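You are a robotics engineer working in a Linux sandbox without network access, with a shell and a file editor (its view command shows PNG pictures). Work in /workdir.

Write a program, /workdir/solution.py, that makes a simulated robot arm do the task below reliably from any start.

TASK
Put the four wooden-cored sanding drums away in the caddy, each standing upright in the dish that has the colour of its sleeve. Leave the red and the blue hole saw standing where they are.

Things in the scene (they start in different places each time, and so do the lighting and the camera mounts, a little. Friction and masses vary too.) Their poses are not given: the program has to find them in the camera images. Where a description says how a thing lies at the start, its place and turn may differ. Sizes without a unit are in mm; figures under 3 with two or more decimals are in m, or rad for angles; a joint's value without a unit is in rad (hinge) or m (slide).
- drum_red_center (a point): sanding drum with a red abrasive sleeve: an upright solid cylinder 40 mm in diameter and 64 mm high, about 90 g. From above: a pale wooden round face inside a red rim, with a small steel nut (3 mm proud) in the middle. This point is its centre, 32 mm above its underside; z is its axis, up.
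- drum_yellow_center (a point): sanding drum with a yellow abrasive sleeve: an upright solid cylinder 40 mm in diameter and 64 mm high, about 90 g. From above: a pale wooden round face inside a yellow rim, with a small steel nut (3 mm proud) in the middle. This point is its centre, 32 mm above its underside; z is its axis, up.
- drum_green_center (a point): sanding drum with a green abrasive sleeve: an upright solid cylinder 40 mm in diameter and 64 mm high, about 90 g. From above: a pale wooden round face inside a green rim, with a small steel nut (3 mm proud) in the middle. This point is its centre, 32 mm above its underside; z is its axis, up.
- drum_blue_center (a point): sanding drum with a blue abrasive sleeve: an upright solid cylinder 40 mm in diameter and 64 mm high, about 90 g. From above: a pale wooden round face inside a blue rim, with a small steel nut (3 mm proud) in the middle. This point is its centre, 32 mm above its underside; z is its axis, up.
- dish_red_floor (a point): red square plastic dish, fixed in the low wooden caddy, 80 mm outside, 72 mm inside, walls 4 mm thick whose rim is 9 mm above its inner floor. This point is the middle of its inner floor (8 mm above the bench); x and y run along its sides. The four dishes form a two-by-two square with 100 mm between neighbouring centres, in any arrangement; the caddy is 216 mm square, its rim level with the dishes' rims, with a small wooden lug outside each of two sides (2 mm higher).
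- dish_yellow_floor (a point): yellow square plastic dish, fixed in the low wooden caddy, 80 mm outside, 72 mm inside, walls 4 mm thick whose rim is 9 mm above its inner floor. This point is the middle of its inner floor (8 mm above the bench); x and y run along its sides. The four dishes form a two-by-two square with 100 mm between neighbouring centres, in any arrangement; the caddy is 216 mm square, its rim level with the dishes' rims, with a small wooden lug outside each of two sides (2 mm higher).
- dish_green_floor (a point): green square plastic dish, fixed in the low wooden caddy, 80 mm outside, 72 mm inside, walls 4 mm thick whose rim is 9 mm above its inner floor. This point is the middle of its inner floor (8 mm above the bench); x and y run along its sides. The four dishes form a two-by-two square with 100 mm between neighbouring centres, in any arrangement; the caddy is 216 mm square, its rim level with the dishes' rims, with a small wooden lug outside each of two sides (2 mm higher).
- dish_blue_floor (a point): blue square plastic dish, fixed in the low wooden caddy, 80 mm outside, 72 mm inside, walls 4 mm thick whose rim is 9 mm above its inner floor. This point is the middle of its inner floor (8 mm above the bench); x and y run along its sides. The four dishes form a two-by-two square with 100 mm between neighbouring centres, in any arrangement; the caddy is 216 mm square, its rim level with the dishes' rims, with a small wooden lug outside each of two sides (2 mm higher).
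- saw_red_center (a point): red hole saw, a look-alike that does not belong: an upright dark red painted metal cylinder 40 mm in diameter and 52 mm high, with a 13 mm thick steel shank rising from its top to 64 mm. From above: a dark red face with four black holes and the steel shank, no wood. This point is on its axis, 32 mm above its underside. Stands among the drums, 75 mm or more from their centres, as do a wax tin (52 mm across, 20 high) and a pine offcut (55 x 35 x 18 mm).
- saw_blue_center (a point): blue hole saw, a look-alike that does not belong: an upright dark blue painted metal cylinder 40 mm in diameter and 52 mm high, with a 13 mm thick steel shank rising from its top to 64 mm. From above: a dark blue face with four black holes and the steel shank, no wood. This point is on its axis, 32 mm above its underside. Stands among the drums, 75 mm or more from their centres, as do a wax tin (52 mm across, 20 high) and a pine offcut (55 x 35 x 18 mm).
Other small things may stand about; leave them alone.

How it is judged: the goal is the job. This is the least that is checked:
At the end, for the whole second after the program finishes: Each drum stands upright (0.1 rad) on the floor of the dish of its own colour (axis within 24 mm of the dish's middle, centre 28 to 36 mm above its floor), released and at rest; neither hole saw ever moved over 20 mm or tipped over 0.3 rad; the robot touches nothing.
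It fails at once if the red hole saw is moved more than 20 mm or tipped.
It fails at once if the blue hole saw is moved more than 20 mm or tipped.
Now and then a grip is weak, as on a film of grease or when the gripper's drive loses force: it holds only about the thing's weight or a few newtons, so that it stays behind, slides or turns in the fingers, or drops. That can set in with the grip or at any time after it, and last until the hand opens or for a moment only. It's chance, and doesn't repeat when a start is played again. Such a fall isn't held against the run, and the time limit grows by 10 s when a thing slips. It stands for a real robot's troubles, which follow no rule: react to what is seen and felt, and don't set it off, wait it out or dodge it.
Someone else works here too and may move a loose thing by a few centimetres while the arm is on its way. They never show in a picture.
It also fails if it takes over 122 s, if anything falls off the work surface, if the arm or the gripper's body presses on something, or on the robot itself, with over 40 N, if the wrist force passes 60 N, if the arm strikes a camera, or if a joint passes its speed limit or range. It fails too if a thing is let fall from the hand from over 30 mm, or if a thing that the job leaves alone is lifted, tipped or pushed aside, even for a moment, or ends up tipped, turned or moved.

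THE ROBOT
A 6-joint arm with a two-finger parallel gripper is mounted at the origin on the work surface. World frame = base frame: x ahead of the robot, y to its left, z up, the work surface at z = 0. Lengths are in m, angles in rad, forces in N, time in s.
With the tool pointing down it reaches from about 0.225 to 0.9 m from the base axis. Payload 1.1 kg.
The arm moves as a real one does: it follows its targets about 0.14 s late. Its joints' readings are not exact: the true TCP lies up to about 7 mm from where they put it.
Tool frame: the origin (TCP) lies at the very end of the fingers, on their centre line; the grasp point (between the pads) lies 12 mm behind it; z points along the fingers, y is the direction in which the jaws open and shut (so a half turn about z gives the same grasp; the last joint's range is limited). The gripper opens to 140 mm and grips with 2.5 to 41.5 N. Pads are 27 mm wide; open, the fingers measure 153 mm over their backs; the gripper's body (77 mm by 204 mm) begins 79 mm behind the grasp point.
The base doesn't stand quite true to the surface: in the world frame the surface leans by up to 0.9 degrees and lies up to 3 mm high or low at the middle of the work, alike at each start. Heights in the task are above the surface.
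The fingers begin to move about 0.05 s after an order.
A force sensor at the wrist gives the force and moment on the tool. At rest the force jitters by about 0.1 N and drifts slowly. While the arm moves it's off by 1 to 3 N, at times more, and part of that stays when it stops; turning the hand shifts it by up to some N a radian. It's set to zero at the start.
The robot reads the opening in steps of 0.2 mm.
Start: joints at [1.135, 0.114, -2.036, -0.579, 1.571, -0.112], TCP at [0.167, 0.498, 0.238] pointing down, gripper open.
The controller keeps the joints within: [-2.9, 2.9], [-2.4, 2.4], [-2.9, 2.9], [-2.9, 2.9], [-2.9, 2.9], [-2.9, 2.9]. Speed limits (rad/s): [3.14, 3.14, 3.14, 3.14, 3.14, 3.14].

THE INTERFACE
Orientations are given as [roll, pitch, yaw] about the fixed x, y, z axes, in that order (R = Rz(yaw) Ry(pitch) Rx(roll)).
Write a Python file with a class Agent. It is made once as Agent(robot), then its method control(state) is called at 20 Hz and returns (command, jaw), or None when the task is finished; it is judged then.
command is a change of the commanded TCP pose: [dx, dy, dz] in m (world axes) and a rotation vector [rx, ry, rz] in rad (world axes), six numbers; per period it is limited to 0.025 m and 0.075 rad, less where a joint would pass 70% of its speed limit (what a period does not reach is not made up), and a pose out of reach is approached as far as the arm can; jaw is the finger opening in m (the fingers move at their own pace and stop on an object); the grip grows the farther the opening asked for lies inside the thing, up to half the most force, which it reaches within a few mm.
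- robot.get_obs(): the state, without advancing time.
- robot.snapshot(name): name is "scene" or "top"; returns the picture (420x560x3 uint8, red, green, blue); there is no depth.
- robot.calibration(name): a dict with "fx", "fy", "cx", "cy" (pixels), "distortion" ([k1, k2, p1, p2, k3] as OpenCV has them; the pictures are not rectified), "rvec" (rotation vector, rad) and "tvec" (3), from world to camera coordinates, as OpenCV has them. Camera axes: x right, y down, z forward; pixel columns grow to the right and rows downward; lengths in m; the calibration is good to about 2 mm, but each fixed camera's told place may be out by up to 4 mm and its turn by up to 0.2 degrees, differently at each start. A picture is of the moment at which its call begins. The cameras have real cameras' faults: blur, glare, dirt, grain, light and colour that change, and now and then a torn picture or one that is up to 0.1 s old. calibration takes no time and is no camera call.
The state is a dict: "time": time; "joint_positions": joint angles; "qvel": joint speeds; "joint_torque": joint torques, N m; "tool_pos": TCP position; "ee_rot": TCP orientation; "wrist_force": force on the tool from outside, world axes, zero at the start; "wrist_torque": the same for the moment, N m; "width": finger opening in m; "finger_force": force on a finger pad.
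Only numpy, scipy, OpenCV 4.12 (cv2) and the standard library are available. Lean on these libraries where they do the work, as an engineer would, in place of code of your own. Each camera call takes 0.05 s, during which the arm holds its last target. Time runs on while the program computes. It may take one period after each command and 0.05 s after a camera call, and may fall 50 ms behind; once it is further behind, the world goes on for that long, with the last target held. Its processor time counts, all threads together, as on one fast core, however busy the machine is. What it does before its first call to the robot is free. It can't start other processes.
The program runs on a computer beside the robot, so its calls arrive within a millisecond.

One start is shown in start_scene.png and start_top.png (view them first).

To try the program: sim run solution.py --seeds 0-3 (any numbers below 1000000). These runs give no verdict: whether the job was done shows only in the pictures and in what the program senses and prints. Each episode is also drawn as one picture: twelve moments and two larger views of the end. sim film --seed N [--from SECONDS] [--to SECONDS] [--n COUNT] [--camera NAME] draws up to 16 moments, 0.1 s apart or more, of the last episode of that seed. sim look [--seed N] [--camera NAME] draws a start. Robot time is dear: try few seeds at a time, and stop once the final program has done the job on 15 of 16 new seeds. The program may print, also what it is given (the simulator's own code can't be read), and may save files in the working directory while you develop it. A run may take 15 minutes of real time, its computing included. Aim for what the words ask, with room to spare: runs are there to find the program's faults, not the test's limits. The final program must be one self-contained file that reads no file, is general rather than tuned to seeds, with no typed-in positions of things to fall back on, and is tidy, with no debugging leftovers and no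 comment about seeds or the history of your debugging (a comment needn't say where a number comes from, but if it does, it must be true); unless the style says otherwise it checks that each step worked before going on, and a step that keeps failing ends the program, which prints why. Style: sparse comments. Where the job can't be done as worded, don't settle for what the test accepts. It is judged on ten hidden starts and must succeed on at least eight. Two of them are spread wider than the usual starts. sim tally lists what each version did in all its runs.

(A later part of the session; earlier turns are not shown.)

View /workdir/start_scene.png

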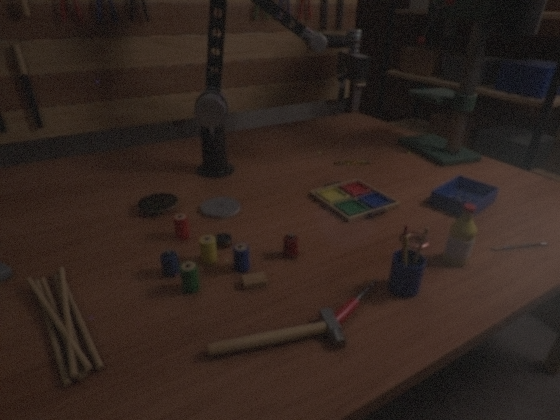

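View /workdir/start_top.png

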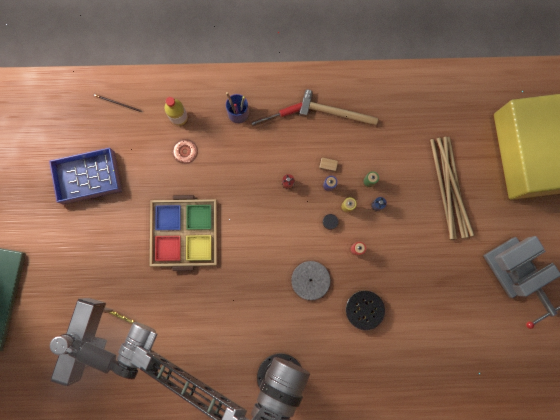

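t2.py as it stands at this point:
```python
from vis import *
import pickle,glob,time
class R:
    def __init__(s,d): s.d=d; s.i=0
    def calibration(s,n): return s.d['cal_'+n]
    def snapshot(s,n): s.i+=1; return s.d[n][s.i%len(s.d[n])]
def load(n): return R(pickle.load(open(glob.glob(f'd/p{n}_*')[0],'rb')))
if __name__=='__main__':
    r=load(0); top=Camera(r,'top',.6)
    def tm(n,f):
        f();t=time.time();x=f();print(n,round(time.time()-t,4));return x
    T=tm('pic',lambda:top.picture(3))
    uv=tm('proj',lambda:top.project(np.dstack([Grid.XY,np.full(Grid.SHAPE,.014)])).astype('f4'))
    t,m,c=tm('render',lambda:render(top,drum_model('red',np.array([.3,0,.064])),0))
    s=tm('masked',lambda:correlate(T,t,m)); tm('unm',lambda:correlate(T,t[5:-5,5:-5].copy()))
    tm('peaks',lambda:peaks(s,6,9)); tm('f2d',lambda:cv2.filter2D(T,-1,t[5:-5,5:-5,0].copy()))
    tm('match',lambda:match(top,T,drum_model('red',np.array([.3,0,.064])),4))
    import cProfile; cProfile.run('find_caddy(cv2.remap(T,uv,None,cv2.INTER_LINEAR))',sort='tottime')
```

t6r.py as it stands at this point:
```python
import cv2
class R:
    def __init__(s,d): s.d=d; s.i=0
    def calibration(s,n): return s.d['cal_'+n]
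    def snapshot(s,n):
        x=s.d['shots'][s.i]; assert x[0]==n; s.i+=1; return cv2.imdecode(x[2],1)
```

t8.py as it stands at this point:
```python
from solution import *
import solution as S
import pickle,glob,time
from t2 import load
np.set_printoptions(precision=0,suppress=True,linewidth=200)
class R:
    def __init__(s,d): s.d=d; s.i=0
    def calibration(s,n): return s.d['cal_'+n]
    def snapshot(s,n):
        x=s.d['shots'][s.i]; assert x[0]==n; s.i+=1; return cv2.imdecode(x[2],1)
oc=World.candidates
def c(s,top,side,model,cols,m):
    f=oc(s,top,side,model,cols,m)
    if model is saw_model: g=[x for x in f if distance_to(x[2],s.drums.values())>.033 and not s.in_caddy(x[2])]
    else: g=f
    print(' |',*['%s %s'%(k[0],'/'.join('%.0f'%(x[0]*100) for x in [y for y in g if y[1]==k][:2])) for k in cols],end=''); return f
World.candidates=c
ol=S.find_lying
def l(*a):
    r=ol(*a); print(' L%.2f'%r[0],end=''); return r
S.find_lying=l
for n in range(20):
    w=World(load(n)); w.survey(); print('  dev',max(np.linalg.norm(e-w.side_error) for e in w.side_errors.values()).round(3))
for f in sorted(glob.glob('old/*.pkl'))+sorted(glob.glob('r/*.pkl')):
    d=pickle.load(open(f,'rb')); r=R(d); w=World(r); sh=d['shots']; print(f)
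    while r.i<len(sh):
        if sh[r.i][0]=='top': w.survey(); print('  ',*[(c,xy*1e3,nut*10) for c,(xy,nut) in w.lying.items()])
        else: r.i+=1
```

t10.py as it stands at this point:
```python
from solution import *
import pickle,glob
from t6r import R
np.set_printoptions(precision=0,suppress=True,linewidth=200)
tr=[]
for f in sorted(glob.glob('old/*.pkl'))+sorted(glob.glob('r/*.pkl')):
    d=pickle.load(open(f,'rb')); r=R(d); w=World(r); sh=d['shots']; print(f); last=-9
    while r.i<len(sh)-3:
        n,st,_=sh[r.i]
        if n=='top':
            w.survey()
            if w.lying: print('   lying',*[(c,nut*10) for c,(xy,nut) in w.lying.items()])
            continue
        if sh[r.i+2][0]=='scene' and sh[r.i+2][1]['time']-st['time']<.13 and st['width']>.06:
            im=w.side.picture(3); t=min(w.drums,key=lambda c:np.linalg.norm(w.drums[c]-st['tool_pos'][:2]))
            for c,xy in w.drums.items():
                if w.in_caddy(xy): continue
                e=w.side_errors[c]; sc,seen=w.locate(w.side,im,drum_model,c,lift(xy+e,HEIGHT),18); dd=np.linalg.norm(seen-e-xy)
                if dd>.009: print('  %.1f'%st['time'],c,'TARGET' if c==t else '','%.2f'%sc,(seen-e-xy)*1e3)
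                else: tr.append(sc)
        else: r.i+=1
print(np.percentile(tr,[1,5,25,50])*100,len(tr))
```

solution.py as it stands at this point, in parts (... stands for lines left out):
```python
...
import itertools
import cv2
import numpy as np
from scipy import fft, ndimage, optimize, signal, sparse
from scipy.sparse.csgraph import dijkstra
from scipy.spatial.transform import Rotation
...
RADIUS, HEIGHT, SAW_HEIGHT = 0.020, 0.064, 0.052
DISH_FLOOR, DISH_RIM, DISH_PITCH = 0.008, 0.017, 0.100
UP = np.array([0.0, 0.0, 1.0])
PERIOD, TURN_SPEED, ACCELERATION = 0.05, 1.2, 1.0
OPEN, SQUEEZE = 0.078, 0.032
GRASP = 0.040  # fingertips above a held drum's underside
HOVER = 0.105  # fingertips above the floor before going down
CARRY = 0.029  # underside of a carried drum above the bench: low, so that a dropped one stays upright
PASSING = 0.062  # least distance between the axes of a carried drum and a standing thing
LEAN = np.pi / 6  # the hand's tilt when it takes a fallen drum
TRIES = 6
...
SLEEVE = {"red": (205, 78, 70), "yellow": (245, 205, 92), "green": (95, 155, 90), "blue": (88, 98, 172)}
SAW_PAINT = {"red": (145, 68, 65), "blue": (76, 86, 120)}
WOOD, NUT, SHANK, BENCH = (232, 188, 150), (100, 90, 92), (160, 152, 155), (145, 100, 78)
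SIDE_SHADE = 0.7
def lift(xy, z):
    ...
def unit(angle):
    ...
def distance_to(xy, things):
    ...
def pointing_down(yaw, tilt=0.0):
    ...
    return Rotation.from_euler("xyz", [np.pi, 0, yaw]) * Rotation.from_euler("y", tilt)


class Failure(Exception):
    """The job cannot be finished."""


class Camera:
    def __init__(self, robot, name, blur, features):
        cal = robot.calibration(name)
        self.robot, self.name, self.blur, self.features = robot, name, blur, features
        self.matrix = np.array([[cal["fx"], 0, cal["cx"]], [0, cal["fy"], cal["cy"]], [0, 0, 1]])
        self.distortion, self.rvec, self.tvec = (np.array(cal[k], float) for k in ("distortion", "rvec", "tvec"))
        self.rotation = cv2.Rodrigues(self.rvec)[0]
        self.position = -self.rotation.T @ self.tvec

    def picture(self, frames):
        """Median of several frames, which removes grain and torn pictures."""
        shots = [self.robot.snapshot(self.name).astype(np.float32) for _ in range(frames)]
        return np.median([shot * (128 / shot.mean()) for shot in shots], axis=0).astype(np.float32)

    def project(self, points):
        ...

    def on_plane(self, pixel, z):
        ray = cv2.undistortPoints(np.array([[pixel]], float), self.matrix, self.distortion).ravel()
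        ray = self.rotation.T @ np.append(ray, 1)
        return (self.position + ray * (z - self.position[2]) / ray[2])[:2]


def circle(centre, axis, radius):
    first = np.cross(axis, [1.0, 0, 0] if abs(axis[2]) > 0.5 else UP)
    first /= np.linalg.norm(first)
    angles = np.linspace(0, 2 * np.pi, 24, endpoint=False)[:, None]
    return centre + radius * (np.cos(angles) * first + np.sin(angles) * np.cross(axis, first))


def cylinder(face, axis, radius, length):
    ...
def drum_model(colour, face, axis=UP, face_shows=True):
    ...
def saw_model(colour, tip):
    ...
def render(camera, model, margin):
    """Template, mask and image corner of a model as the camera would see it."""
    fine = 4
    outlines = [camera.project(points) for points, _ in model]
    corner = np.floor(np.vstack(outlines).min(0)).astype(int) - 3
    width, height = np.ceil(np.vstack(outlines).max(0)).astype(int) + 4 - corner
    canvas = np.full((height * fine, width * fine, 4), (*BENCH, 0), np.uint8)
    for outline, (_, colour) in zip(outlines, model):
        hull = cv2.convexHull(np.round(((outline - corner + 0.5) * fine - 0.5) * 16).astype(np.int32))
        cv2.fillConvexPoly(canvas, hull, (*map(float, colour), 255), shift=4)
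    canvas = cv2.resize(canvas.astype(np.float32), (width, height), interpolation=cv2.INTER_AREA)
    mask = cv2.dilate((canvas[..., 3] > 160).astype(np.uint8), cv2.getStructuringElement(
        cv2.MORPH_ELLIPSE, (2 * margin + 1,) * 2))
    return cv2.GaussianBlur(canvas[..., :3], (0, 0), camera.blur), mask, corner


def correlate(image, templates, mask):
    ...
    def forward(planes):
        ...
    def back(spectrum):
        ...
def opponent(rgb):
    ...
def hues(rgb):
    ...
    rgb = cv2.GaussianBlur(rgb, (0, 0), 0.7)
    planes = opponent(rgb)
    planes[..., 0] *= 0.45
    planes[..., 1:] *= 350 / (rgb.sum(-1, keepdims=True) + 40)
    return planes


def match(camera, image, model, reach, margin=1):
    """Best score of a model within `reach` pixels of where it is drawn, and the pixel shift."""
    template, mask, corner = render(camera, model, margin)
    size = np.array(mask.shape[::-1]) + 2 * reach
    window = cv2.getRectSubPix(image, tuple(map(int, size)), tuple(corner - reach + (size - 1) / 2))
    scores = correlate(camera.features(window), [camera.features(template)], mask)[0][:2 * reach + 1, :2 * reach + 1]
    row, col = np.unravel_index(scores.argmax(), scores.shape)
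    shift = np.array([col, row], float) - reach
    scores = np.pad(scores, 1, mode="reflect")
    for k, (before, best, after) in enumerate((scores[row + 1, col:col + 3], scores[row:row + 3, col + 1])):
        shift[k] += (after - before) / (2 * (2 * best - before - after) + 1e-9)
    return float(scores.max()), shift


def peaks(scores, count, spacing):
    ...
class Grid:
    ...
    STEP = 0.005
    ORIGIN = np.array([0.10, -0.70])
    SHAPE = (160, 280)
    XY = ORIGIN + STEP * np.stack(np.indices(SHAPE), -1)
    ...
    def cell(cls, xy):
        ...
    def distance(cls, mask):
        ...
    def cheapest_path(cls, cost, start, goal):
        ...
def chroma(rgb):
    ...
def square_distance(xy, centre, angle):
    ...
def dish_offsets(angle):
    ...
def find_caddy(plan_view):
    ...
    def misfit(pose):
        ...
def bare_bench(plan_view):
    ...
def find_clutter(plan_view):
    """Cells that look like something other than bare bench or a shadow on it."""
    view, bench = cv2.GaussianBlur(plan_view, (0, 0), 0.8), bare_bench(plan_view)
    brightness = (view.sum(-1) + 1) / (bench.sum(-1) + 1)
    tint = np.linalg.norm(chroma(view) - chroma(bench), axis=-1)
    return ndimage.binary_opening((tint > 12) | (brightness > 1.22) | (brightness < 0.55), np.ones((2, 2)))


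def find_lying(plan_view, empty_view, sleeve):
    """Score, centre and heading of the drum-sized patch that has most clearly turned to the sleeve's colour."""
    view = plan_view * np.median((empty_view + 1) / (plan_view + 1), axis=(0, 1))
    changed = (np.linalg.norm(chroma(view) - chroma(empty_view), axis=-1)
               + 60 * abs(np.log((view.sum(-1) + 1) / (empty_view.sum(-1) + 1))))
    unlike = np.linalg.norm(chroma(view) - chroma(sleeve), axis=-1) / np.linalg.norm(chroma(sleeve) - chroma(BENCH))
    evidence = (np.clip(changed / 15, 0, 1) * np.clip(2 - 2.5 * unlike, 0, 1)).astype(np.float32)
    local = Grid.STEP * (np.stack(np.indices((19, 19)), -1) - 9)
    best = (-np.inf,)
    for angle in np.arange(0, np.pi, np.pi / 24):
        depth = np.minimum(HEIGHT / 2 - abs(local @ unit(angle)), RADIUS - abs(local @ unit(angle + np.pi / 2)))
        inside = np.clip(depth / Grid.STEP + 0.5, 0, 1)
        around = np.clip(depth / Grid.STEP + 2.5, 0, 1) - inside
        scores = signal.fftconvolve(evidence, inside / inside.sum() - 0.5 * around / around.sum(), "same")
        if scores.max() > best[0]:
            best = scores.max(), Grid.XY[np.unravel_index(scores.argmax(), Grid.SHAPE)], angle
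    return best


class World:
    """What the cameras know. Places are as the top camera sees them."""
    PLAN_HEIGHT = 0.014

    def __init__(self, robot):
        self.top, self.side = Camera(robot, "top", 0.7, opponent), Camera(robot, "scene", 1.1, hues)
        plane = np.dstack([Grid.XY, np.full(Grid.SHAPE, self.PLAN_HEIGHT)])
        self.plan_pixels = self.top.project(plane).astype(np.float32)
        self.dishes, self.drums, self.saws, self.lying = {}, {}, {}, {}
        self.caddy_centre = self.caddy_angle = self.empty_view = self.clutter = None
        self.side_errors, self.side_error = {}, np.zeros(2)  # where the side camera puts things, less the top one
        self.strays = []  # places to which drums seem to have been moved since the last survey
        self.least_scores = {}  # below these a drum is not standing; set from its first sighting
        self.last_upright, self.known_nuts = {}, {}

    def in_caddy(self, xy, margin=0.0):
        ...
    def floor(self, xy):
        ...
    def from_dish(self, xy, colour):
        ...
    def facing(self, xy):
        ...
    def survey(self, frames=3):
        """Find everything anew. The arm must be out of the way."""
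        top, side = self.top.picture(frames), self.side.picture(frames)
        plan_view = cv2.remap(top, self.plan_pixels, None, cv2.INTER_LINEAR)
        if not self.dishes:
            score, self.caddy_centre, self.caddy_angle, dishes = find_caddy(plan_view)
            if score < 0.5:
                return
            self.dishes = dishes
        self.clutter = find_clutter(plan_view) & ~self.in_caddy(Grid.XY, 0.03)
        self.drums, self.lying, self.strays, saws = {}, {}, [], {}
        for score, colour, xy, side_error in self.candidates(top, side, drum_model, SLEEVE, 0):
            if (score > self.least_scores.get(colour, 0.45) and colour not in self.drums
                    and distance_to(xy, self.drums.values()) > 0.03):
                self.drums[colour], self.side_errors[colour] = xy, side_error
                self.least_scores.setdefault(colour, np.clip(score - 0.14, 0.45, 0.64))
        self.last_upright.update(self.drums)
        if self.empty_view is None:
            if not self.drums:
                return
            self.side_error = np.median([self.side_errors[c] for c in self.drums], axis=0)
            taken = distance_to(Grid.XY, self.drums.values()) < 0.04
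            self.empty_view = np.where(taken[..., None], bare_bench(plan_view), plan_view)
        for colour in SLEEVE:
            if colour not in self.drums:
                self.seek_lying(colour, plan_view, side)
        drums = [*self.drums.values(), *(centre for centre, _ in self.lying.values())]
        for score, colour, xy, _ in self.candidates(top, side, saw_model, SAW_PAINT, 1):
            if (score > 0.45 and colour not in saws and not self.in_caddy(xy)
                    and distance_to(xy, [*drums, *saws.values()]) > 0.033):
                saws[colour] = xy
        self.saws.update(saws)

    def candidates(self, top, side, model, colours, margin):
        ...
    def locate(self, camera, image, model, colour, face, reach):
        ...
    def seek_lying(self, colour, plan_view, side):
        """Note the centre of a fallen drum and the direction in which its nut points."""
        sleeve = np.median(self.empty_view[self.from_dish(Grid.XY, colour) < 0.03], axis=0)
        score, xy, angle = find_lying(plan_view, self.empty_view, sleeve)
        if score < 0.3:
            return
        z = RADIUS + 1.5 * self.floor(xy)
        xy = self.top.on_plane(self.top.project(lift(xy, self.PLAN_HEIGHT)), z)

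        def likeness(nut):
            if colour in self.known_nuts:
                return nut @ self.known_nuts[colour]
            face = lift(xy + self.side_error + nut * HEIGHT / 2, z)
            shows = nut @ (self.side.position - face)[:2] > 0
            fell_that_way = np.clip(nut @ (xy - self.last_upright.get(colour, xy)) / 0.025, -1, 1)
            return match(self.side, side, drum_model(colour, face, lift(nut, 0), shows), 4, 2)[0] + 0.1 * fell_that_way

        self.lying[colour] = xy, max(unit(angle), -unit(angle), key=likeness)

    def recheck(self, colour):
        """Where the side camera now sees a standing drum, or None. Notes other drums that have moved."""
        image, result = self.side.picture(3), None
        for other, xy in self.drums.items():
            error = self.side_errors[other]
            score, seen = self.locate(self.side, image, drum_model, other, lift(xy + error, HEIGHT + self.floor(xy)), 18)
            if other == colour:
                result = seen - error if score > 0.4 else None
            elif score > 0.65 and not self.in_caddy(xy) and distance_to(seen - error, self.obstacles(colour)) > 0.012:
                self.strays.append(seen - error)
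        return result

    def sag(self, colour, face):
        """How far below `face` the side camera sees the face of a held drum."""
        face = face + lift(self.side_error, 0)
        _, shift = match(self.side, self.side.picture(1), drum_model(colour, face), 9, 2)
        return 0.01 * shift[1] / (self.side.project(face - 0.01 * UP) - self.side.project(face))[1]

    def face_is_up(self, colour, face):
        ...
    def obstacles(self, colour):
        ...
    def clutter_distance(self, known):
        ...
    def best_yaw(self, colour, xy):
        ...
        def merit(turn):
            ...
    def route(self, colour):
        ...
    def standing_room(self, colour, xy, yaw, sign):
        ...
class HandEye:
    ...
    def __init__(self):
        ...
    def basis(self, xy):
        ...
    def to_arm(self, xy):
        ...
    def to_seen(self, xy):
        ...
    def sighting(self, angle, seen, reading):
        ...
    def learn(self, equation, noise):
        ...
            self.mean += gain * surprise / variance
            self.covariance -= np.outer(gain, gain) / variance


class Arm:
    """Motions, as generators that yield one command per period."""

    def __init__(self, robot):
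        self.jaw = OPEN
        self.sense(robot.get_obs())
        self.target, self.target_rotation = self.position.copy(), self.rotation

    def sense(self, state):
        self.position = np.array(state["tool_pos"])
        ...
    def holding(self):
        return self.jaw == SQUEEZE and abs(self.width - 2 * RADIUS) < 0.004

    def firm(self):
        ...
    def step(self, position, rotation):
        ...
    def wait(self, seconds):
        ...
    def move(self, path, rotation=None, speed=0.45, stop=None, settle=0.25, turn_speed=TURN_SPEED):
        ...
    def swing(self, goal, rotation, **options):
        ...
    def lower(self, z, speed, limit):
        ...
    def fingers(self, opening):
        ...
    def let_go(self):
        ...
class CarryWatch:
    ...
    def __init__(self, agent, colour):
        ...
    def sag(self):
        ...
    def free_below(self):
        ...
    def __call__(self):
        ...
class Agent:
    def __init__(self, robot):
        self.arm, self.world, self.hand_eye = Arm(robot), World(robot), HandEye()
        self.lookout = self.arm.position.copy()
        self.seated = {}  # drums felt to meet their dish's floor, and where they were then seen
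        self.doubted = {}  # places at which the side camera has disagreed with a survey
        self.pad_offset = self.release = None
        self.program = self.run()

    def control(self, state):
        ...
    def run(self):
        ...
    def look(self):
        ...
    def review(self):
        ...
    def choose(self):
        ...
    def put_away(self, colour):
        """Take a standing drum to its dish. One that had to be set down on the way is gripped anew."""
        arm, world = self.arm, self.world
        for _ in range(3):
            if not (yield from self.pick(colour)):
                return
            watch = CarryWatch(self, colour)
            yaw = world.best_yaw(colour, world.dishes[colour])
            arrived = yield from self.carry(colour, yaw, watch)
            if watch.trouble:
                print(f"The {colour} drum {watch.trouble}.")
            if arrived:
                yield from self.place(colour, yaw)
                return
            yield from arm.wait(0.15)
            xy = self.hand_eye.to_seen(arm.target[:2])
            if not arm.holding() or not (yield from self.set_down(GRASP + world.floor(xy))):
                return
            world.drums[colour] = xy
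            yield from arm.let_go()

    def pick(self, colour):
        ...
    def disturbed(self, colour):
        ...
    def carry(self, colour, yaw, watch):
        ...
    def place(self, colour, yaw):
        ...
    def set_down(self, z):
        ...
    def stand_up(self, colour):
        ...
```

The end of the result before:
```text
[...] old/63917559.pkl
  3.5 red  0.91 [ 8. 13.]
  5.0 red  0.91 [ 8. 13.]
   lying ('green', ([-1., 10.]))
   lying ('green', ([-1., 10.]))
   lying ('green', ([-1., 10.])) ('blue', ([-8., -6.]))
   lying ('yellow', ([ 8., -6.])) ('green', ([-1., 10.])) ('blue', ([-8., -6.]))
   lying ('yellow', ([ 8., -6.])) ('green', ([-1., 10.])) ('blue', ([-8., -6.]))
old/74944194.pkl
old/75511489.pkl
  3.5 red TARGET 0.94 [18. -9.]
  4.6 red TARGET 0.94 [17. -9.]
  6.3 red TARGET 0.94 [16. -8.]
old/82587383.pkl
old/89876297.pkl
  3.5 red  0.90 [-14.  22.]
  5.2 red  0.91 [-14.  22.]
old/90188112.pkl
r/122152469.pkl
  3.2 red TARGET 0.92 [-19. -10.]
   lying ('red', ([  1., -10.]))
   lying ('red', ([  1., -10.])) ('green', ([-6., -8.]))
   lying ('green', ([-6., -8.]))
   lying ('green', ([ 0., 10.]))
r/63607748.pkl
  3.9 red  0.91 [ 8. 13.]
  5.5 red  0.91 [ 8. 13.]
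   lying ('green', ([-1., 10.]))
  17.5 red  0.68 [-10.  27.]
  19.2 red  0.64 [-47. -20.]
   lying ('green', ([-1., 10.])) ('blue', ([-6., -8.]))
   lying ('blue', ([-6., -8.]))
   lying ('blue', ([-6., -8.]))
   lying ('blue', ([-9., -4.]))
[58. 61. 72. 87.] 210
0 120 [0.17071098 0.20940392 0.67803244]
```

```bash
cd /workdir; sed -i 's/elif score > 0.65 and/elif score > 0.72 and/' solution.py; cat > inject.txt <<'E'


class Agent(Agent):
    faults = FAULTS
    active = False
    def control(self, st):
        out = super().control(st)
        if out is None: return None
        a, w = self.arm, self.world
        if a.jaw != SQUEEZE: self.active = False
        elif self.faults and not self.active and a.holding() and abs(a.position[2] - GRASP - CARRY) < .003 and np.abs(st['qvel']).max() > .15:
            xy = a.position[:2]
            if (self.faults[0] == 'bench' and distance_to(xy, w.drums.values()) > .1 and not w.in_caddy(xy, .1)) or (self.faults[0] == 'caddy' and w.in_caddy(xy, -.0)) or (self.faults[0] == 'dish' and w.in_caddy(xy, -.04)):
                print('  INJECT', self.faults.pop(0), st['time'], xy * 1e3); self.active = True
        return out[0], 0.0402 if self.active else out[1]
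    miss = MISS
    def pick(self, c):
        if self.miss:
            self.miss = False; old = self.hand_eye.mean.copy()
            self.hand_eye.mean[:2] += 0.036 * unit(self.world.best_yaw(c, self.world.drums[c]) + np.pi / 2)
            r = yield from super().pick(c); self.hand_eye.mean = old
            return r
        return (yield from super().pick(c))
E
inj(){ (cat solution.py; sed "s/FAULTS/$1/;s/MISS/$2/" inject.txt; cat wrap.txt) > dev$3.py; sim run dev$3.py --seeds $3 | grep -v recheck | cut -c1-240; }
mv r/* old/; inj "['bench','caddy']" True 10; inj "['bench','dish']" False 11
```

```text
seed 10: stopped at 122.01 s: out of time (122.01 s, 1.64 s of it while the program computed)
  peaks (forces smoothed over 0.04 s; joint_speed as a share of its limit): {'wrist_N': 15.18, 'joint_speed': 0.59}
  printed:
      0.0 survey blue [ 423.6 -476.6] 734 green [663.  -16.7] 229 red [ 594.7 -186.2] 310 yellow [ 404.9 -350.1] 516 saws [460.7 -29.3] [ 424.7 -184.1]
      5.3 met 65.7 [ 443.8 -444.3   65.9]
    The fingers met something on the way down to the blue drum.
      9.3 survey blue [ 423.5 -476.8] 734 green [663.  -16.6] 229 red [ 594.6 -186.2] 310 yellow [ 404.9 -350.1] 516 saws [460.7 -29.3] [ 424.7 -184.1]
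      INJECT bench 17.75 [ 504.9 -416. ]
    The blue drum is only weakly held.
      18.6 met 64.7 [ 529.8 -392.8   65. ]
    The blue drum or its neighbour seems to have moved; looking again.
      24.1 survey blue [ 517.4 -398.5] 635 green [663.  -16.6] 229 red [ 594.7 -186.2] 310 yellow [ 405.  -350.1] 516 saws [460.7 -29.2] [ 424.8 -184. ]
      INJECT caddy 35.2 [536.6  95.4]
    The blue drum is only weakly held.
    The blue drum was not felt to meet the floor of its dish.
      40.9 survey green [663.  -16.7] 229 red [ 594.6 -186.2] 310 yellow [ 405.  -350.1] 516 saws [460.7 -29.2] [ 424.7 -184.1] LYING blue [488.2 178.1] [ 0.1 -1. ]
    The blue drum has fallen over; standing it up.
      40.9 standing_room (array([400., 215.]), np.float64(2.0639919836975964), np.float64(1.7016960206944716), np.float64(-1.0))
      46.7 met 23.9 [489.7 178.1  24.5]
      52.1 face_is_up False
    The blue drum is upside down; laying it back to take it from the other end.
      57.0 met 17.1 [401.4 215.3  17.3]
      61.7 survey green [663.  -16.7] 229 red [ 594.6 -186.2] 310 yellow [ 405.  -350.1] 516 saws [460.7 -29.2] [ 424.7 -184.1] LYING blue [399.7 219.2] [-0.5  0.9]
    The blue drum has fallen over; standing it up.
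      61.7 standing_room (array([370., 140.]), np.float64(1.9325255683148288), np.float64(-1.0471975511965956), np.float64(-1.0))
      77.2 met 35.5 [371.4 139.8  35.7]
      82.4 survey blue [369.2 148.7] 142 green [663.  -16.7] 229 red [ 594.6 -186.2] 310 yellow [ 405.  -350.1] 516 saws [460.8 -29.3] [ 424.8 -184.1]
      90.9 met 47.9 [533.4 251.8  48. ]
      93.7 survey blue [531.9 253.1] 1 green [663.  -16.7] 229 red [ 594.6 -186.2] 310 yellow [ 405.  -350.1] 516 saws [460.7 -29.2] [ 424.8 -184.1]
      103.4 met 48.9 [631.7 226.5  49. ]
      106.5 survey blue [531.9 253.1] 1 green [629.8 227.7] 1 red [ 594.6 -186.2] 310 yellow [ 405.  -350.1] 516 saws [460.8 -29.3] [ 424.8 -184.1]
      118.9 met 47.6 [509.7 154.4  47.7]
    saved r/94339578.pkl
seed 10 drawn, picture: /workdir/pics/film_33_10.png
1 run
seed 11: ran (54.77 s, 1.57 s of it while the program computed)
  peaks (forces smoothed over 0.04 s; joint_speed as a share of its limit): {'wrist_N': 26.39, 'joint_speed': 0.32}
  printed:
      0.0 survey blue [ 417.3 -374.7] 688 green [ 467.6 -109.8] 321 red [ 512.3 -348.6] 533 yellow [ 477.5 -249.2] 550 saws [ 561.6 -250.4] [580.  -60.6]
    The yellow drum or its neighbour seems to have moved; looking again.
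      6.8 survey blue [ 417.4 -374.7] 688 green [ 467.4 -109.8] 321 red [ 512.8 -348.4] 533 yellow [ 477.6 -248.9] 550 saws [ 561.5 -250.4] [579.7 -60.6]
      INJECT bench 14.0833 [ 399.1 -182.9]
    The yellow drum is only weakly held.
      14.8 met 65.0 [ 391.4 -147.9   65.3]
    The yellow drum or its neighbour seems to have moved; looking again.
      21.8 survey blue [ 417.3 -374.7] 688 green [ 467.4 -109.9] 321 red [ 512.6 -348.4] 533 yellow [ 384.6 -161.6] 496 saws [ 561.6 -250.3] [579.7 -60.5]
    The yellow drum or its neighbour seems to have moved; looking again.
      30.0 survey blue [ 417.3 -374.7] 688 green [ 467.5 -109.8] 321 red [ 512.2 -348.6] 533 yellow [ 385.1 -161.5] 496 saws [ 561.5 -250.3] [580.  -60.5]
      INJECT dish 38.8917 [413.1 233.4]
    The yellow drum is only weakly held.
    The yellow drum was not felt to meet the floor of its dish.
      44.1 survey blue [ 417.2 -374.6] 688 green [ 467.5 -109.8] 321 red [ 512.3 -348.7] 533 yellow [437.7 334. ] 9 saws [ 561.6 -250.5] [579.8 -60.6]
    The yellow drum or its neighbour seems to have moved; looking again.
      48.3 survey blue [ 417.3 -374.6] 688 green [ 467.4 -109.9] 321 red [ 512.7 -348.6] 533 yellow [458.6 329.8] 16 saws [ 561.6 -250.5] [579.9 -60.7]
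    The yellow drum or its neighbour seems to have moved; looking again.
      52.7 survey blue [ 417.3 -374.7] 688 green [ 467.7 -109.8] 321 red [ 512.1 -348.6] 533 saws [ 561.6 -250.4] [579.9 -60.6] LYING yellow [165.4 513.2] [-1.  -0.3]
    Stopped: the yellow drum is not in its dish after 6 tries.
    saved r/135919666.pkl
seed 11 drawn, picture: /workdir/pics/film_34_11.png
1 run
```

```bash
cd /workdir; cat > v6.py <<'E'
import pickle,glob,cv2,numpy as np,sys
sh=pickle.load(open('r/135919666.pkl','rb'))['shots']
def g(n,t): return np.median([cv2.imdecode(x[2],1) for x in sh if x[0]==n and -.1<x[1]['time']-t<.5][:3],0)
print([round(x[1]['time'],1) for x in sh if x[0]=='scene' and x[1]['width']>.06][::3])
T=[cv2.resize(g('top',t).astype('u1')[170:300,120:330,::-1],None,fx=3,fy=3,interpolation=cv2.INTER_CUBIC) for t in (44.1,48.3,52.7)]
ts=sorted({round(x[1]['time'],1) for x in sh if x[0]=='scene' and x[1]['width']>.06 and x[1]['tool_pos'][2]<.13})
S=[]
for t in (ts[0],[t for t in ts if t>22][0],ts[-2]):
    s=g('scene',t); S.append(cv2.resize(np.clip(s*100/s.mean(),0,255).astype('u1')[150:280,170:380,::-1],None,fx=3,fy=3,interpolation=cv2.INTER_CUBIC))
cv2.imwrite('T.png',np.vstack([np.hstack(T),np.hstack(S)]))
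E
python v6.py; sed -e "s/for n in range(20):/for n in ():/" -e "s#sorted(glob.glob('old/\*.pkl'))+sorted(glob.glob('r/\*.pkl'))#['r/135919666.pkl']#" t8.py > t12.py; python t12.py; sed -i "s#sorted(glob.glob('old/\*.pkl'))+##" t10.py; python t10.py
```

View /workdir/T.png

```text
[0.1, 3.4, 6.9, 10.1, 11.8, 16.6, 18.3, 21.9, 24.8, 26.5, 30.1, 32.9, 34.6, 44.3, 46.2, 48.5, 50.6, 52.9]
r/135919666.pkl
 | r 82/42 y 57/38 g 68/51 b 88/54 | r 70/39 b 80/54  
 | r 89/39 y 66/37 g 80/52 b 88/44 | r 72/39 b 79/52  
 | r 89/41 y 62/38 g 80/53 b 87/47 | r 71/41 b 79/51  
 | r 86/34 y 65/38 g 69/49 b 87/48 | r 69/37 b 79/54  
 | r 80/38 y 47/38 g 80/54 b 88/52 | r 71/43 b 80/56  
 | r 83/38 y 50/38 g 78/48 b 89/57 | r 73/41 b 80/54  
 | r 82/36 y 41/39 g 69/53 b 88/53 L0.69 | r 71/40 b 80/53   ('yellow', array([160., 513.]), array([-10.,  -1.]))
r/135919666.pkl
  3.4 yellow TARGET 0.40 [-60.  70.]
  10.1 yellow TARGET 0.39 [-64.  71.]
  11.8 yellow TARGET 0.35 [-14.   9.]
  16.6 yellow  0.36 [-73.  63.]
  18.3 yellow  0.18 [-68.  72.]
  26.5 yellow TARGET 0.54 [-16.   5.]
  34.6 yellow TARGET 0.58 [-16.   4.]
   lying ('yellow', array([-10.,  -1.]))
r/94339578.pkl
  20.2 blue  0.23 [79. 18.]
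   lying ('blue', array([-1., 10.]))
   lying ('blue', array([-5.,  9.]))
[58. 73. 85. 87.] 76
```

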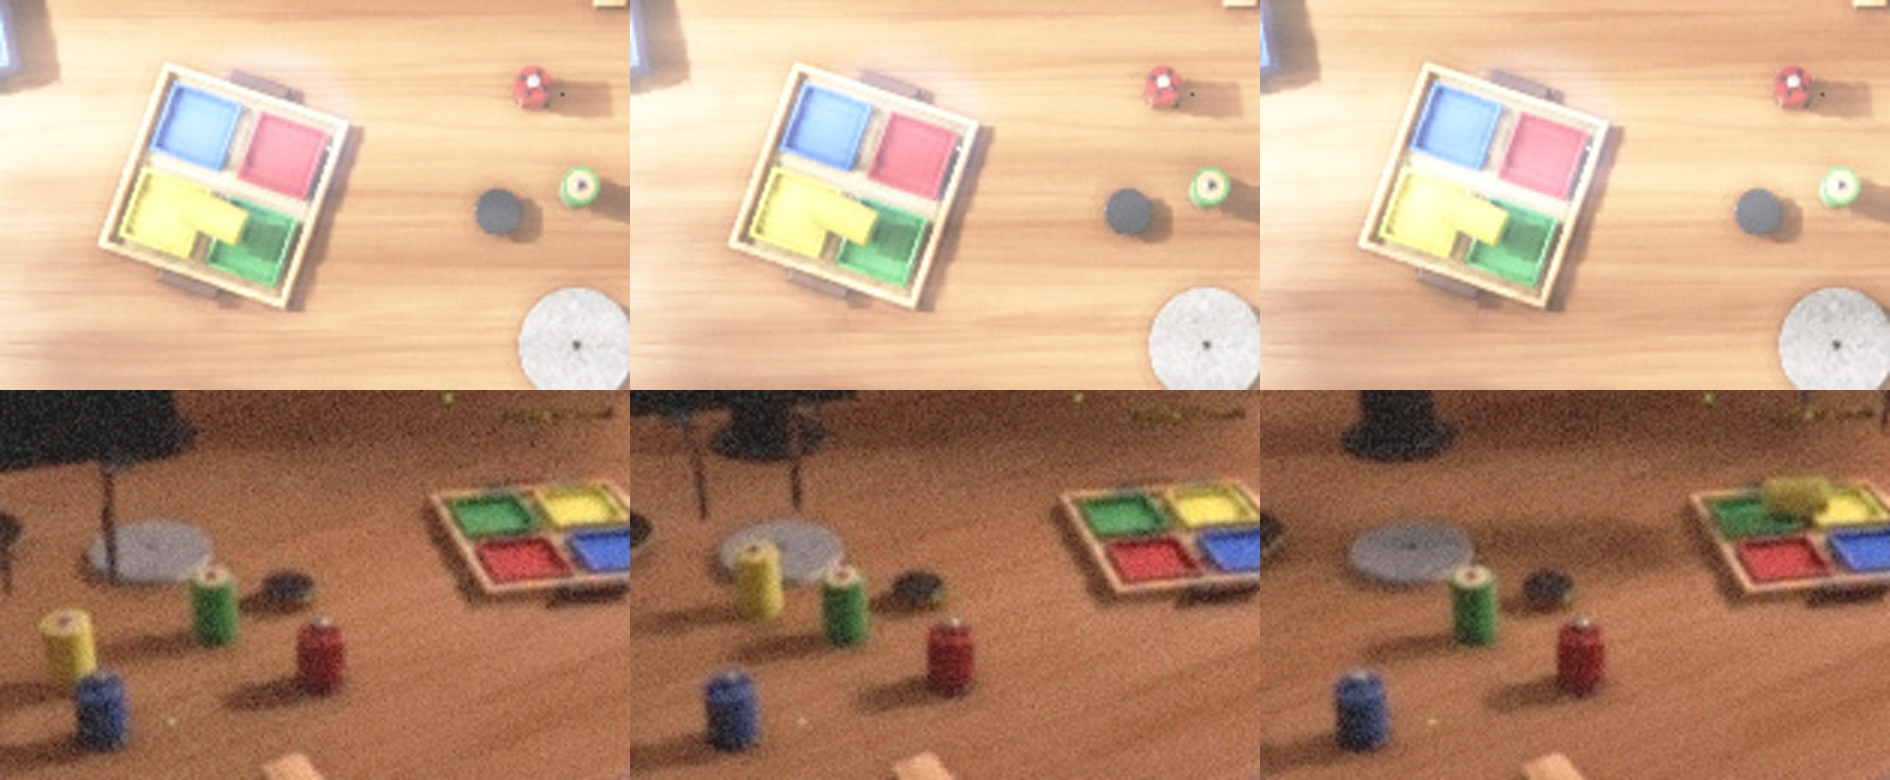

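```bash
cd /workdir; cp solution.py v2sol.py; python - <<'E'
s=open('solution.py').read()
def rep(a,b,n=1):
    global s
    assert s.count(a)>=1,a
    s=s.replace(a,b)
rep('''        self.position = -self.rotation.T @ self.tvec
''','''        self.position = -self.rotation.T @ self.tvec
        self.gain, self.white = np.ones(3, np.float32), 255.0
''')
rep('''        return np.median([shot * (128 / shot.mean()) for shot in shots], axis=0).astype(np.float32)
''','''        scales = [128 / shot.mean() for shot in shots]
        image = np.median([shot * scale for shot, scale in zip(shots, scales)], axis=0).astype(np.float32)
        self.gain = (np.median(image[140:340:4, 120:440:4], axis=(0, 1)) / BENCH).astype(np.float32)
        self.white = 255 * float(np.median(scales))
        return image
''')
rep('"""Median of several frames, which removes grain and torn pictures."""','"""Median of several frames, against grain and torn pictures. The bench in the middle gives the exposure."""')
rep('''    return cv2.GaussianBlur(canvas[..., :3], (0, 0), camera.blur), mask, corner
''','''    template = cv2.GaussianBlur(canvas[..., :3], (0, 0), camera.blur)
    return np.minimum(template * camera.gain, camera.white), mask, corner
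''')
a=s.index('def match('); b=s.index('    scores = correlate(camera.features')
s=s[:a]+'''def crop(image, corner, size):
    return cv2.getRectSubPix(image, tuple(map(int, size)), tuple(corner + (size - 1) / 2))


def match(camera, image, model, reach, margin=1, earlier=None):
    """Best score and pixel shift, within `reach`, of a model, or of what an earlier picture shows in its place."""
    template, mask, corner = render(camera, model, margin)
    size = np.array(mask.shape[::-1])
    if earlier is not None:
        template = crop(earlier, corner, size)
    window = crop(image, corner - reach, size + 2 * reach)
'''+s[b:]
a=s.index('    def recheck'); b=s.index('    def sag(self, colour')
s=s[:a]+'''    def recheck(self, colour):
        """Where the side camera now sees a standing drum, or None. Notes other drums that have moved."""
        image, result = self.side.picture(3), None
        for other, xy in self.drums.items():
            face = lift(xy + self.side_error, HEIGHT + self.floor(xy))
            score, shift = match(self.side, image, drum_model(other, face), 18, 2, self.side_view)
            seen = self.side.on_plane(self.side.project(face) + shift, face[2]) - self.side_error
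            if other == colour:
                result = seen if score > 0.45 else None
            elif score > 0.72 and distance_to(seen, self.obstacles(colour)) > 0.012:
                self.strays.append(seen)
        return result

'''+s[b:]
rep("self.empty_view = self.clutter = None","self.empty_view = self.side_view = self.clutter = None")
rep("        self.side_errors, self.side_error = {}, np.zeros(2)  # where","        self.side_error = np.zeros(2)  # where")
rep("self.drums, self.lying, self.strays, saws = {}, {}, [], {}","self.drums, self.lying, self.strays, self.side_view = {}, {}, [], side\n        saws, side_errors = {}, []")
rep("                self.drums[colour], self.side_errors[colour] = xy, side_error\n","                self.drums[colour] = xy\n                side_errors.append(side_error)\n")
rep("np.median([self.side_errors[c] for c in self.drums], axis=0)","np.median(side_errors, axis=0)")
a=s.index('def find_lying'); b=s.index('class World')
s=s[:a]+'''def find_lying(plan_view, empty_view, sleeve, searched):
    """Score, centre and heading of the drum-sized patch that has most clearly turned to the sleeve's colour."""
    view = plan_view * np.median((empty_view + 1) / (plan_view + 1), axis=(0, 1))
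    change = (np.linalg.norm(chroma(view) - chroma(empty_view), axis=-1)
              + 60 * abs(np.log((view.sum(-1) + 1) / (empty_view.sum(-1) + 1))))
    contrast = np.linalg.norm(chroma(sleeve) - chroma(np.median(empty_view, axis=(0, 1))))
    alike = np.clip(2 - 2.5 * np.linalg.norm(chroma(view) - chroma(sleeve), axis=-1) / contrast, 0, 1)
    new = alike * np.clip(change / 15, 0, 1)
    local = Grid.STEP * (np.stack(np.indices((19, 19)), -1) - 9)
    best = (-np.inf,)
    for angle in np.arange(0, np.pi, np.pi / 24):
        depth = np.minimum(HEIGHT / 2 - abs(local @ unit(angle)), RADIUS - abs(local @ unit(angle + np.pi / 2)))
        inside = np.clip(depth / Grid.STEP + 0.5, 0, 1)
        around = np.clip(depth / Grid.STEP + 2.5, 0, 1) - inside
        scores = searched * (signal.fftconvolve(0.3 * alike + 0.7 * new, inside / inside.sum(), "same")
                             - 0.35 * signal.fftconvolve(new, around / around.sum(), "same"))
        if scores.max() > best[0]:
            best = scores.max(), Grid.XY[np.unravel_index(scores.argmax(), Grid.SHAPE)], angle
    return best


'''+s[b:]
rep("find_lying(plan_view, self.empty_view, sleeve)\n        if score < 0.3:","find_lying(plan_view, self.empty_view, sleeve, self.in_sight)\n        if score < 0.38:")
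rep('''    def __init__(self, robot):
        self.top, self.side''','''    def __init__(self, robot, lookout):
        bearing = np.arctan2(Grid.XY[..., 1], Grid.XY[..., 0])
        self.in_sight = (bearing < np.arctan2(lookout[1], lookout[0]) - 0.3) & (np.linalg.norm(Grid.XY, axis=-1) > 0.25)
        self.top, self.side''')
rep('''        self.arm, self.world, self.hand_eye = Arm(robot), World(robot), HandEye()
        self.lookout = self.arm.position.copy()
''','''        self.arm, self.hand_eye = Arm(robot), HandEye()
        self.lookout = self.arm.position.copy()  # the start, from which the arm hides nothing
        self.world = World(robot, self.lookout)
''')
rep("abs(self.width - 2 * RADIUS) < 0.004","abs(self.width - 2 * RADIUS) < 0.004 and self.grip > 0.2")
rep('''            world.drums[colour] = xy
            yield from arm.let_go()
''','''            if np.linalg.norm(xy - world.drums[colour]) > 0.005:
                return
            yield from arm.let_go()
''')
rep("One that had to be set down on the way is gripped anew.","One that had to be set back down is gripped anew.")
open('solution.py','w').write(s)
E
cat > t13.py <<'E'
from solution import *
import solution as S
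import pickle,glob,sys
from t2 import load
from t6r import R
np.set_printoptions(precision=0,suppress=True,linewidth=200)
L=np.array([.167,.498])
oc=World.candidates
def c(s,top,side,model,cols,m):
    f=oc(s,top,side,model,cols,m)
    g=[x for x in f if distance_to(x[2],s.drums.values())>.033 and not s.in_caddy(x[2])] if model is saw_model else f
    s.txt=getattr(s,'txt','')+' | '+' '.join('%s %s'%(k[0],'/'.join('%.0f'%(x[0]*100) for x in [y for y in g if y[1]==k][:2])) for k in cols); return f
World.candidates=c
ol=S.find_lying; ls=[]
def l(*a):
    r=ol(*a); ls.append(round(float(r[0]),2)); return r
S.find_lying=l
for n in range(20):
    w=World(load(n),L); w.survey(); print(n,w.txt)
tr=[]
for f in sorted(glob.glob('old/*.pkl'))+sorted(glob.glob('r/*.pkl')):
    d=pickle.load(open(f,'rb')); r=R(d); w=World(r,L); sh=d['shots']; print(f); prev=None
    while r.i<len(sh)-3:
        n,st,_=sh[r.i]
        if n=='top':
            k=0
            while sh[r.i+k][0]=='top': k+=1
            if r.i+2*k>len(sh): break
            w.txt='';ls.clear(); w.survey(k)
            if len(w.drums)<4 and set(w.drums)!=prev or '1359' in f: print('  ',w.txt,ls,*[(c,xy*1e3,nut*10) for c,(xy,nut) in w.lying.items()])
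            prev=set(w.drums); continue
        if sh[r.i+2][0]=='scene' and sh[r.i+2][1]['time']-st['time']<.13 and (st['width']>.06 or st['tool_pos'][2]<.042):
            im=w.side.picture(3); t=min(w.drums,key=lambda c:np.linalg.norm(w.drums[c]-st['tool_pos'][:2]))
            for c,xy in w.drums.items():
                face=lift(xy+w.side_error,HEIGHT+w.floor(xy)); sc,s_=match(w.side,im,drum_model(c,face),18,2,w.side_view); dd=w.side.on_plane(w.side.project(face)+s_,face[2])-face[:2]
                if np.linalg.norm(dd)>.009: print('    %.1f'%st['time'],c,'TARGET' if c==t else '','closed' if st['width']<.06 else '','%.2f'%sc,dd*1e3)
                elif c==t: tr.append(sc)
        else: r.i+=1
print(np.percentile(tr,[0,1,5,25,50])*100,len(tr))
E
OMP_NUM_THREADS=1 python t13.py | sed 's/array//g'
```

```text
0  | r 91/40 y 82/49 g 83/49 b 87/53 | r 71/41 b 77/52
1  | r 94/56 y 85/58 g 85/48 b 90/51 | r 73/36 b 81/60
2  | r 89/33 y 83/46 g 83/53 b 92/50 | r 63/35 b 83/49
3  | r 92/50 y 84/51 g 82/50 b 87/44 | r 70/27 b 78/55
4  | r 92/40 y 82/49 g 86/55 b 93/56 | r 58/30 b 83/59
5  | r 86/40 y 78/46 g 88/42 b 89/50 | r 72/38 b 79/57
6  | r 90/41 y 79/47 g 84/55 b 87/53 | r 65/27 b 81/53
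7  | r 93/38 y 78/51 g 83/54 b 89/56 | r 60/36 b 82/59
8  | r 90/37 y 82/51 g 86/55 b 91/59 | r 63/27 b 82/57
9  | r 86/62 y 64/43 g 71/41 b 75/46 | r 70/36 b 82/50
10  | r 89/37 y 78/53 g 88/50 b 87/52 | r 73/31 b 87/56
11  | r 87/40 y 61/50 g 73/49 b 82/57 | r 71/39 b 80/55
12  | r 87/42 y 77/48 g 84/55 b 88/40 | r 69/33 b 85/61
13  | r 91/40 y 75/45 g 88/50 b 85/52 | r 74/33 b 82/55
14  | r 93/46 y 82/37 g 86/49 b 90/55 | r 70/43 b 81/56
15  | r 93/42 y 85/48 g 85/50 b 90/49 | r 76/30 b 83/62
16  | r 88/43 y 79/47 g 85/50 b 88/54 | r 65/38 b 85/52
17  | r 91/51 y 85/48 g 91/43 b 90/54 | r 68/28 b 79/61
18  | r 81/42 y 67/38 g 72/43 b 77/46 | r 71/37 b 79/59
19  | r 91/51 y 80/52 g 86/49 b 86/50 | r 64/17 b 83/63
old/101881844.pkl
    5.3 red   0.76 [17. -9.]
    5.8 red  closed 0.86 [ 12. -10.]
old/122152469.pkl
    3.2 red TARGET  0.98 [-20. -10.]
    | r 61/43 y 64/42 g 71/45 b 76/46 | r 71/30 b 82/47 [0.66] ('red', ([651., 183.]), ([  1., -10.]))
    | r 62/49 y 64/42 g 45/39 b 71/46 | r 70/36 b 81/46 [0.61, 0.92] ('red', ([651., 183.]), ([  1., -10.])) ('green', ([ 474., -149.]), ([-6., -8.]))
    | r 83/60 y 66/41 g 41/35 b 72/45 | r 71/29 b 82/48 [0.91] ('green', ([ 474., -149.]), ([-6., -8.]))
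old/122190074.pkl
    2.8 red TARGET  0.98 [-20. -10.]
    3.8 red TARGET  0.98 [-20. -10.]
    5.3 red TARGET  0.97 [-20. -10.]
    5.8 red TARGET closed 0.95 [-18.  -5.]
    | r 62/45 y 64/40 g 71/45 b 76/46 | r 71/37 b 82/51 [0.65] ('red', ([651., 183.]), ([  1., -10.]))
    | r 45/45 y 65/41 g 45/39 b 73/46 | r 71/36 b 82/46 [0.63, 0.91] ('red', ([651., 183.]), ([  1., -10.])) ('green', ([ 469., -144.]), ([-8., -6.]))
    | r 46/46 y 66/43 g 45/39 b 45/45 | r 71/39 b 80/59 [0.61, 0.9, 0.92] ('red', ([651., 183.]), ([  1., -10.])) ('green', ([ 469., -144.]), ([-8., -6.])) ('blue', ([ 544., -214.]), ([ 8., -6.]))
old/63607748.pkl
    3.9 red   0.97 [ 9. 13.]
    5.5 red   0.97 [ 9. 13.]
    6.0 red  closed 0.97 [ 9. 13.]
    | r 90/49 y 80/52 g 53/41 b 90/57 | r 71/27 b 81/56 [0.86] ('green', ([538., 218.]), ([-1., 10.]))
    17.5 red   0.71 [-6. 26.]
    19.2 red   0.59 [-46. -18.]
    19.7 red  closed 0.62 [-41. -21.]
    | r 90/50 y 81/52 g 44/40 b 59/42 | r 71/26 b 81/58 [0.86, 0.9] ('green', ([543., 218.]), ([-1., 10.])) ('blue', ([ 624., -254.]), ([-6., -8.]))
    | r 90/36 y 81/52 g 85/40 b 59/49 | r 71/26 b 80/59 [0.9] ('blue', ([ 624., -254.]), ([-6., -8.]))
old/63917559.pkl
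    3.5 red   0.97 [ 9. 13.]
    5.0 red   0.97 [ 9. 13.]
    5.5 red  closed 0.97 [ 9. 13.]
    | r 90/50 y 80/51 g 53/40 b 90/57 | r 71/27 b 81/56 [0.86] ('green', ([538., 218.]), ([-1., 10.]))
    | r 69/48 y 81/51 g 46/45 b 58/43 | r 70/28 b 81/57 [0.86, 0.91] ('green', ([538., 218.]), ([-1., 10.])) ('blue', ([ 624., -244.]), ([-8., -6.]))
    | r 69/49 y 52/51 g 46/45 b 59/39 | r 70/26 b 81/57 [0.88, 0.86, 0.91] ('yellow', ([ 564., -433.]), ([ 8., -6.])) ('green', ([538., 218.]), ([-1., 10.])) ('blue', ([ 624., -244.]), ([-8., -6.]))
old/74944194.pkl
    20.6 green   0.48 [10. -5.]
    21.1 green  closed 0.65 [10. -4.]
old/75511489.pkl
    3.5 red TARGET  0.98 [17. -9.]
    4.6 red TARGET  0.98 [17. -9.]
    6.3 red TARGET  0.96 [15. -8.]
    6.8 red TARGET closed 0.95 [19. -2.]
old/82587383.pkl
old/89876297.pkl
    3.5 red   0.96 [-14.  22.]
    5.2 red   0.96 [-14.  22.]
    5.7 red  closed 0.96 [-14.  22.]
old/90188112.pkl
r/135919666.pkl
    | r 87/40 y 60/50 g 72/48 b 81/56 | r 70/39 b 79/53 []
    | r 79/46 y 52/41 g 68/50 b 82/46 | r 72/38 b 79/50 []
    | r 80/46 y 65/41 g 68/51 b 83/48 | r 71/40 b 78/49 []
    | r 85/45 y 64/49 g 71/35 b 82/48 | r 69/34 b 79/53 []
    | r 86/49 y 59/39 g 68/51 b 81/54 | r 71/43 b 79/54 []
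    | r 84/43 y 54/44 g 67/35 b 81/59 | r 73/41 b 79/53 []
    | r 88/40 y 51/44 g 72/50 b 81/56 | r 71/40 b 79/52 []
r/94339578.pkl
    20.2 blue   0.32 [-67.  49.]
    | r 89/38 y 77/54 g 87/41 b 51/50 | r 73/26 b 87/59 [0.88] ('blue', ([488., 178.]), ([-1., 10.]))
[51. 74. 83. 93. 97.] 147
```

```bash
cd /workdir; python - <<'E'
s=open('solution.py').read()
v=open('v2sol.py').read()
g=lambda t:t[t.index('class Camera'):t.index('def circle')]
s=s.replace(g(s),g(v))
s=s.replace('''    template = cv2.GaussianBlur(canvas[..., :3], (0, 0), camera.blur)
    return np.minimum(template * camera.gain, camera.white), mask, corner
''','''    return cv2.GaussianBlur(canvas[..., :3], (0, 0), camera.blur), mask, corner
''')
open('solution.py','w').write(s)
E
cat > t14.py <<'E'
from solution import *
import pickle,glob
from t2 import load
from t6r import R
L=np.array([.167,.498]); rows=[]
oc=World.candidates
def c(s,top,side,model,cols,m):
    f=oc(s,top,side,model,cols,m)
    if model is drum_model:
        for sc,col,xy,e in f:
            face=lift(xy,HEIGHT+s.floor(xy)); px=s.top.project(face)
            p=cv2.getRectSubPix(top,(11,11),tuple(px)).sum(-1); r=np.hypot(*(np.indices((11,11))-5))
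            ring=np.percentile(p[(r>2.8)&(r<4.3)],20); nut=np.percentile(p[r<1.6],25)
            rows.append((s.tag,col,sc,1-nut/ring,xy,s))
    return f
World.candidates=c
T=[];F=[]
def done(w):
    for tag,col,sc,k,xy,_ in rows:
        true=col in w.drums and np.linalg.norm(w.drums[col]-xy)<.004 and not('1359' in tag and col=='yellow' and w.in_caddy(xy))
        if true: T.append((round(k,2),round(float(sc),2),col,tag))
        elif sc>.42 and distance_to(xy,[p for q,p in w.drums.items() if q!=col or not '1359' in tag])>.03: F.append((round(k,2),round(float(sc),2),col,tag,(xy*1e3).round()))
    rows.clear()
for n in range(20):
    w=World(load(n),L); w.tag=str(n); w.survey(); done(w)
for f in sorted(glob.glob('old/*.pkl'))+sorted(glob.glob('r/*.pkl')):
    d=pickle.load(open(f,'rb')); r=R(d); w=World(r,L); sh=d['shots']; w.tag=f
    while r.i<len(sh)-5:
        if sh[r.i][0]=='top':
            k=0
            while sh[r.i+k][0]=='top': k+=1
            w.survey(k); done(w)
            if '1359' in f: print(w.lying)
        else: r.i+=1
print(len(T),len(F))
for x in sorted(T,key=lambda x:x[0])[:14]: print('T',*x)
for x in sorted(T,key=lambda x:x[1])[:10]: print('Ts',*x)
for x in sorted(F,key=lambda x:-x[0])[:14]: print('F',*x)
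for x in sorted(F,key=lambda x:-x[1])[:8]: print('Fs',*x)
E
OMP_NUM_THREADS=1 python t14.py
```

```text
{}
{}
{}
{}
{}
{}
{'yellow': (array([0.44833529, 0.28692561]), array([-0.5      , -0.8660254]))}
344 425
T 0.1 0.62 yellow r/135919666.pkl
T 0.13 0.65 yellow r/135919666.pkl
T 0.15 0.82 green 3
T 0.15 0.57 yellow r/135919666.pkl
T 0.16 0.58 yellow 11
T 0.17 0.76 yellow 13
T 0.18 0.88 green 13
T 0.18 0.83 yellow 14
T 0.18 0.66 yellow r/135919666.pkl
T 0.19 0.92 red 3
T 0.19 0.71 red old/63917559.pkl
T 0.19 0.69 red old/63917559.pkl
T 0.19 0.82 yellow old/82587383.pkl
T 0.19 0.8 red r/135919666.pkl
Ts 0.15 0.57 yellow r/135919666.pkl
Ts 0.16 0.58 yellow 11
Ts 0.1 0.62 yellow r/135919666.pkl
Ts 0.13 0.65 yellow r/135919666.pkl
Ts 0.18 0.66 yellow r/135919666.pkl
Ts 0.21 0.68 green r/135919666.pkl
Ts 0.26 0.69 red old/63917559.pkl
Ts 0.19 0.69 red old/63917559.pkl
Ts 0.2 0.69 green r/135919666.pkl
Ts 0.22 0.69 green r/135919666.pkl
F 0.24 0.46 blue 1 [633. 545.]
F 0.08 0.44 blue 15 [635. 541.]
F 0.04 0.44 blue old/89876297.pkl [636. 534.]
F 0.04 0.44 blue old/89876297.pkl [636. 534.]
F 0.03 0.44 blue old/89876297.pkl [635. 534.]
F 0.03 0.44 blue old/89876297.pkl [636. 534.]
F 0.02 0.43 blue r/135919666.pkl [626. 537.]
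F 0.01 0.44 green old/122190074.pkl [600. 236.]
F 0.01 0.46 blue r/135919666.pkl [627. 537.]
F 0.0 0.44 green 9 [600. 236.]
F 0.0 0.43 red 16 [797. 530.]
F -0.0 0.44 green old/122152469.pkl [599. 236.]
F 0.0 0.44 green old/122152469.pkl [599. 236.]
F -0.0 0.44 green old/122190074.pkl [599. 236.]
Fs -0.11 0.59 blue 8 [851. 325.]
Fs -0.11 0.59 blue old/63917559.pkl [851. 326.]
Fs -0.12 0.58 blue old/63607748.pkl [851. 325.]
Fs -0.11 0.58 blue old/63607748.pkl [851. 325.]
Fs -0.1 0.58 blue old/63607748.pkl [851. 325.]
Fs -0.12 0.58 blue old/63607748.pkl [851. 325.]
Fs -0.12 0.58 blue old/63917559.pkl [851. 325.]
Fs -0.1 0.58 blue old/63917559.pkl [851. 325.]
```

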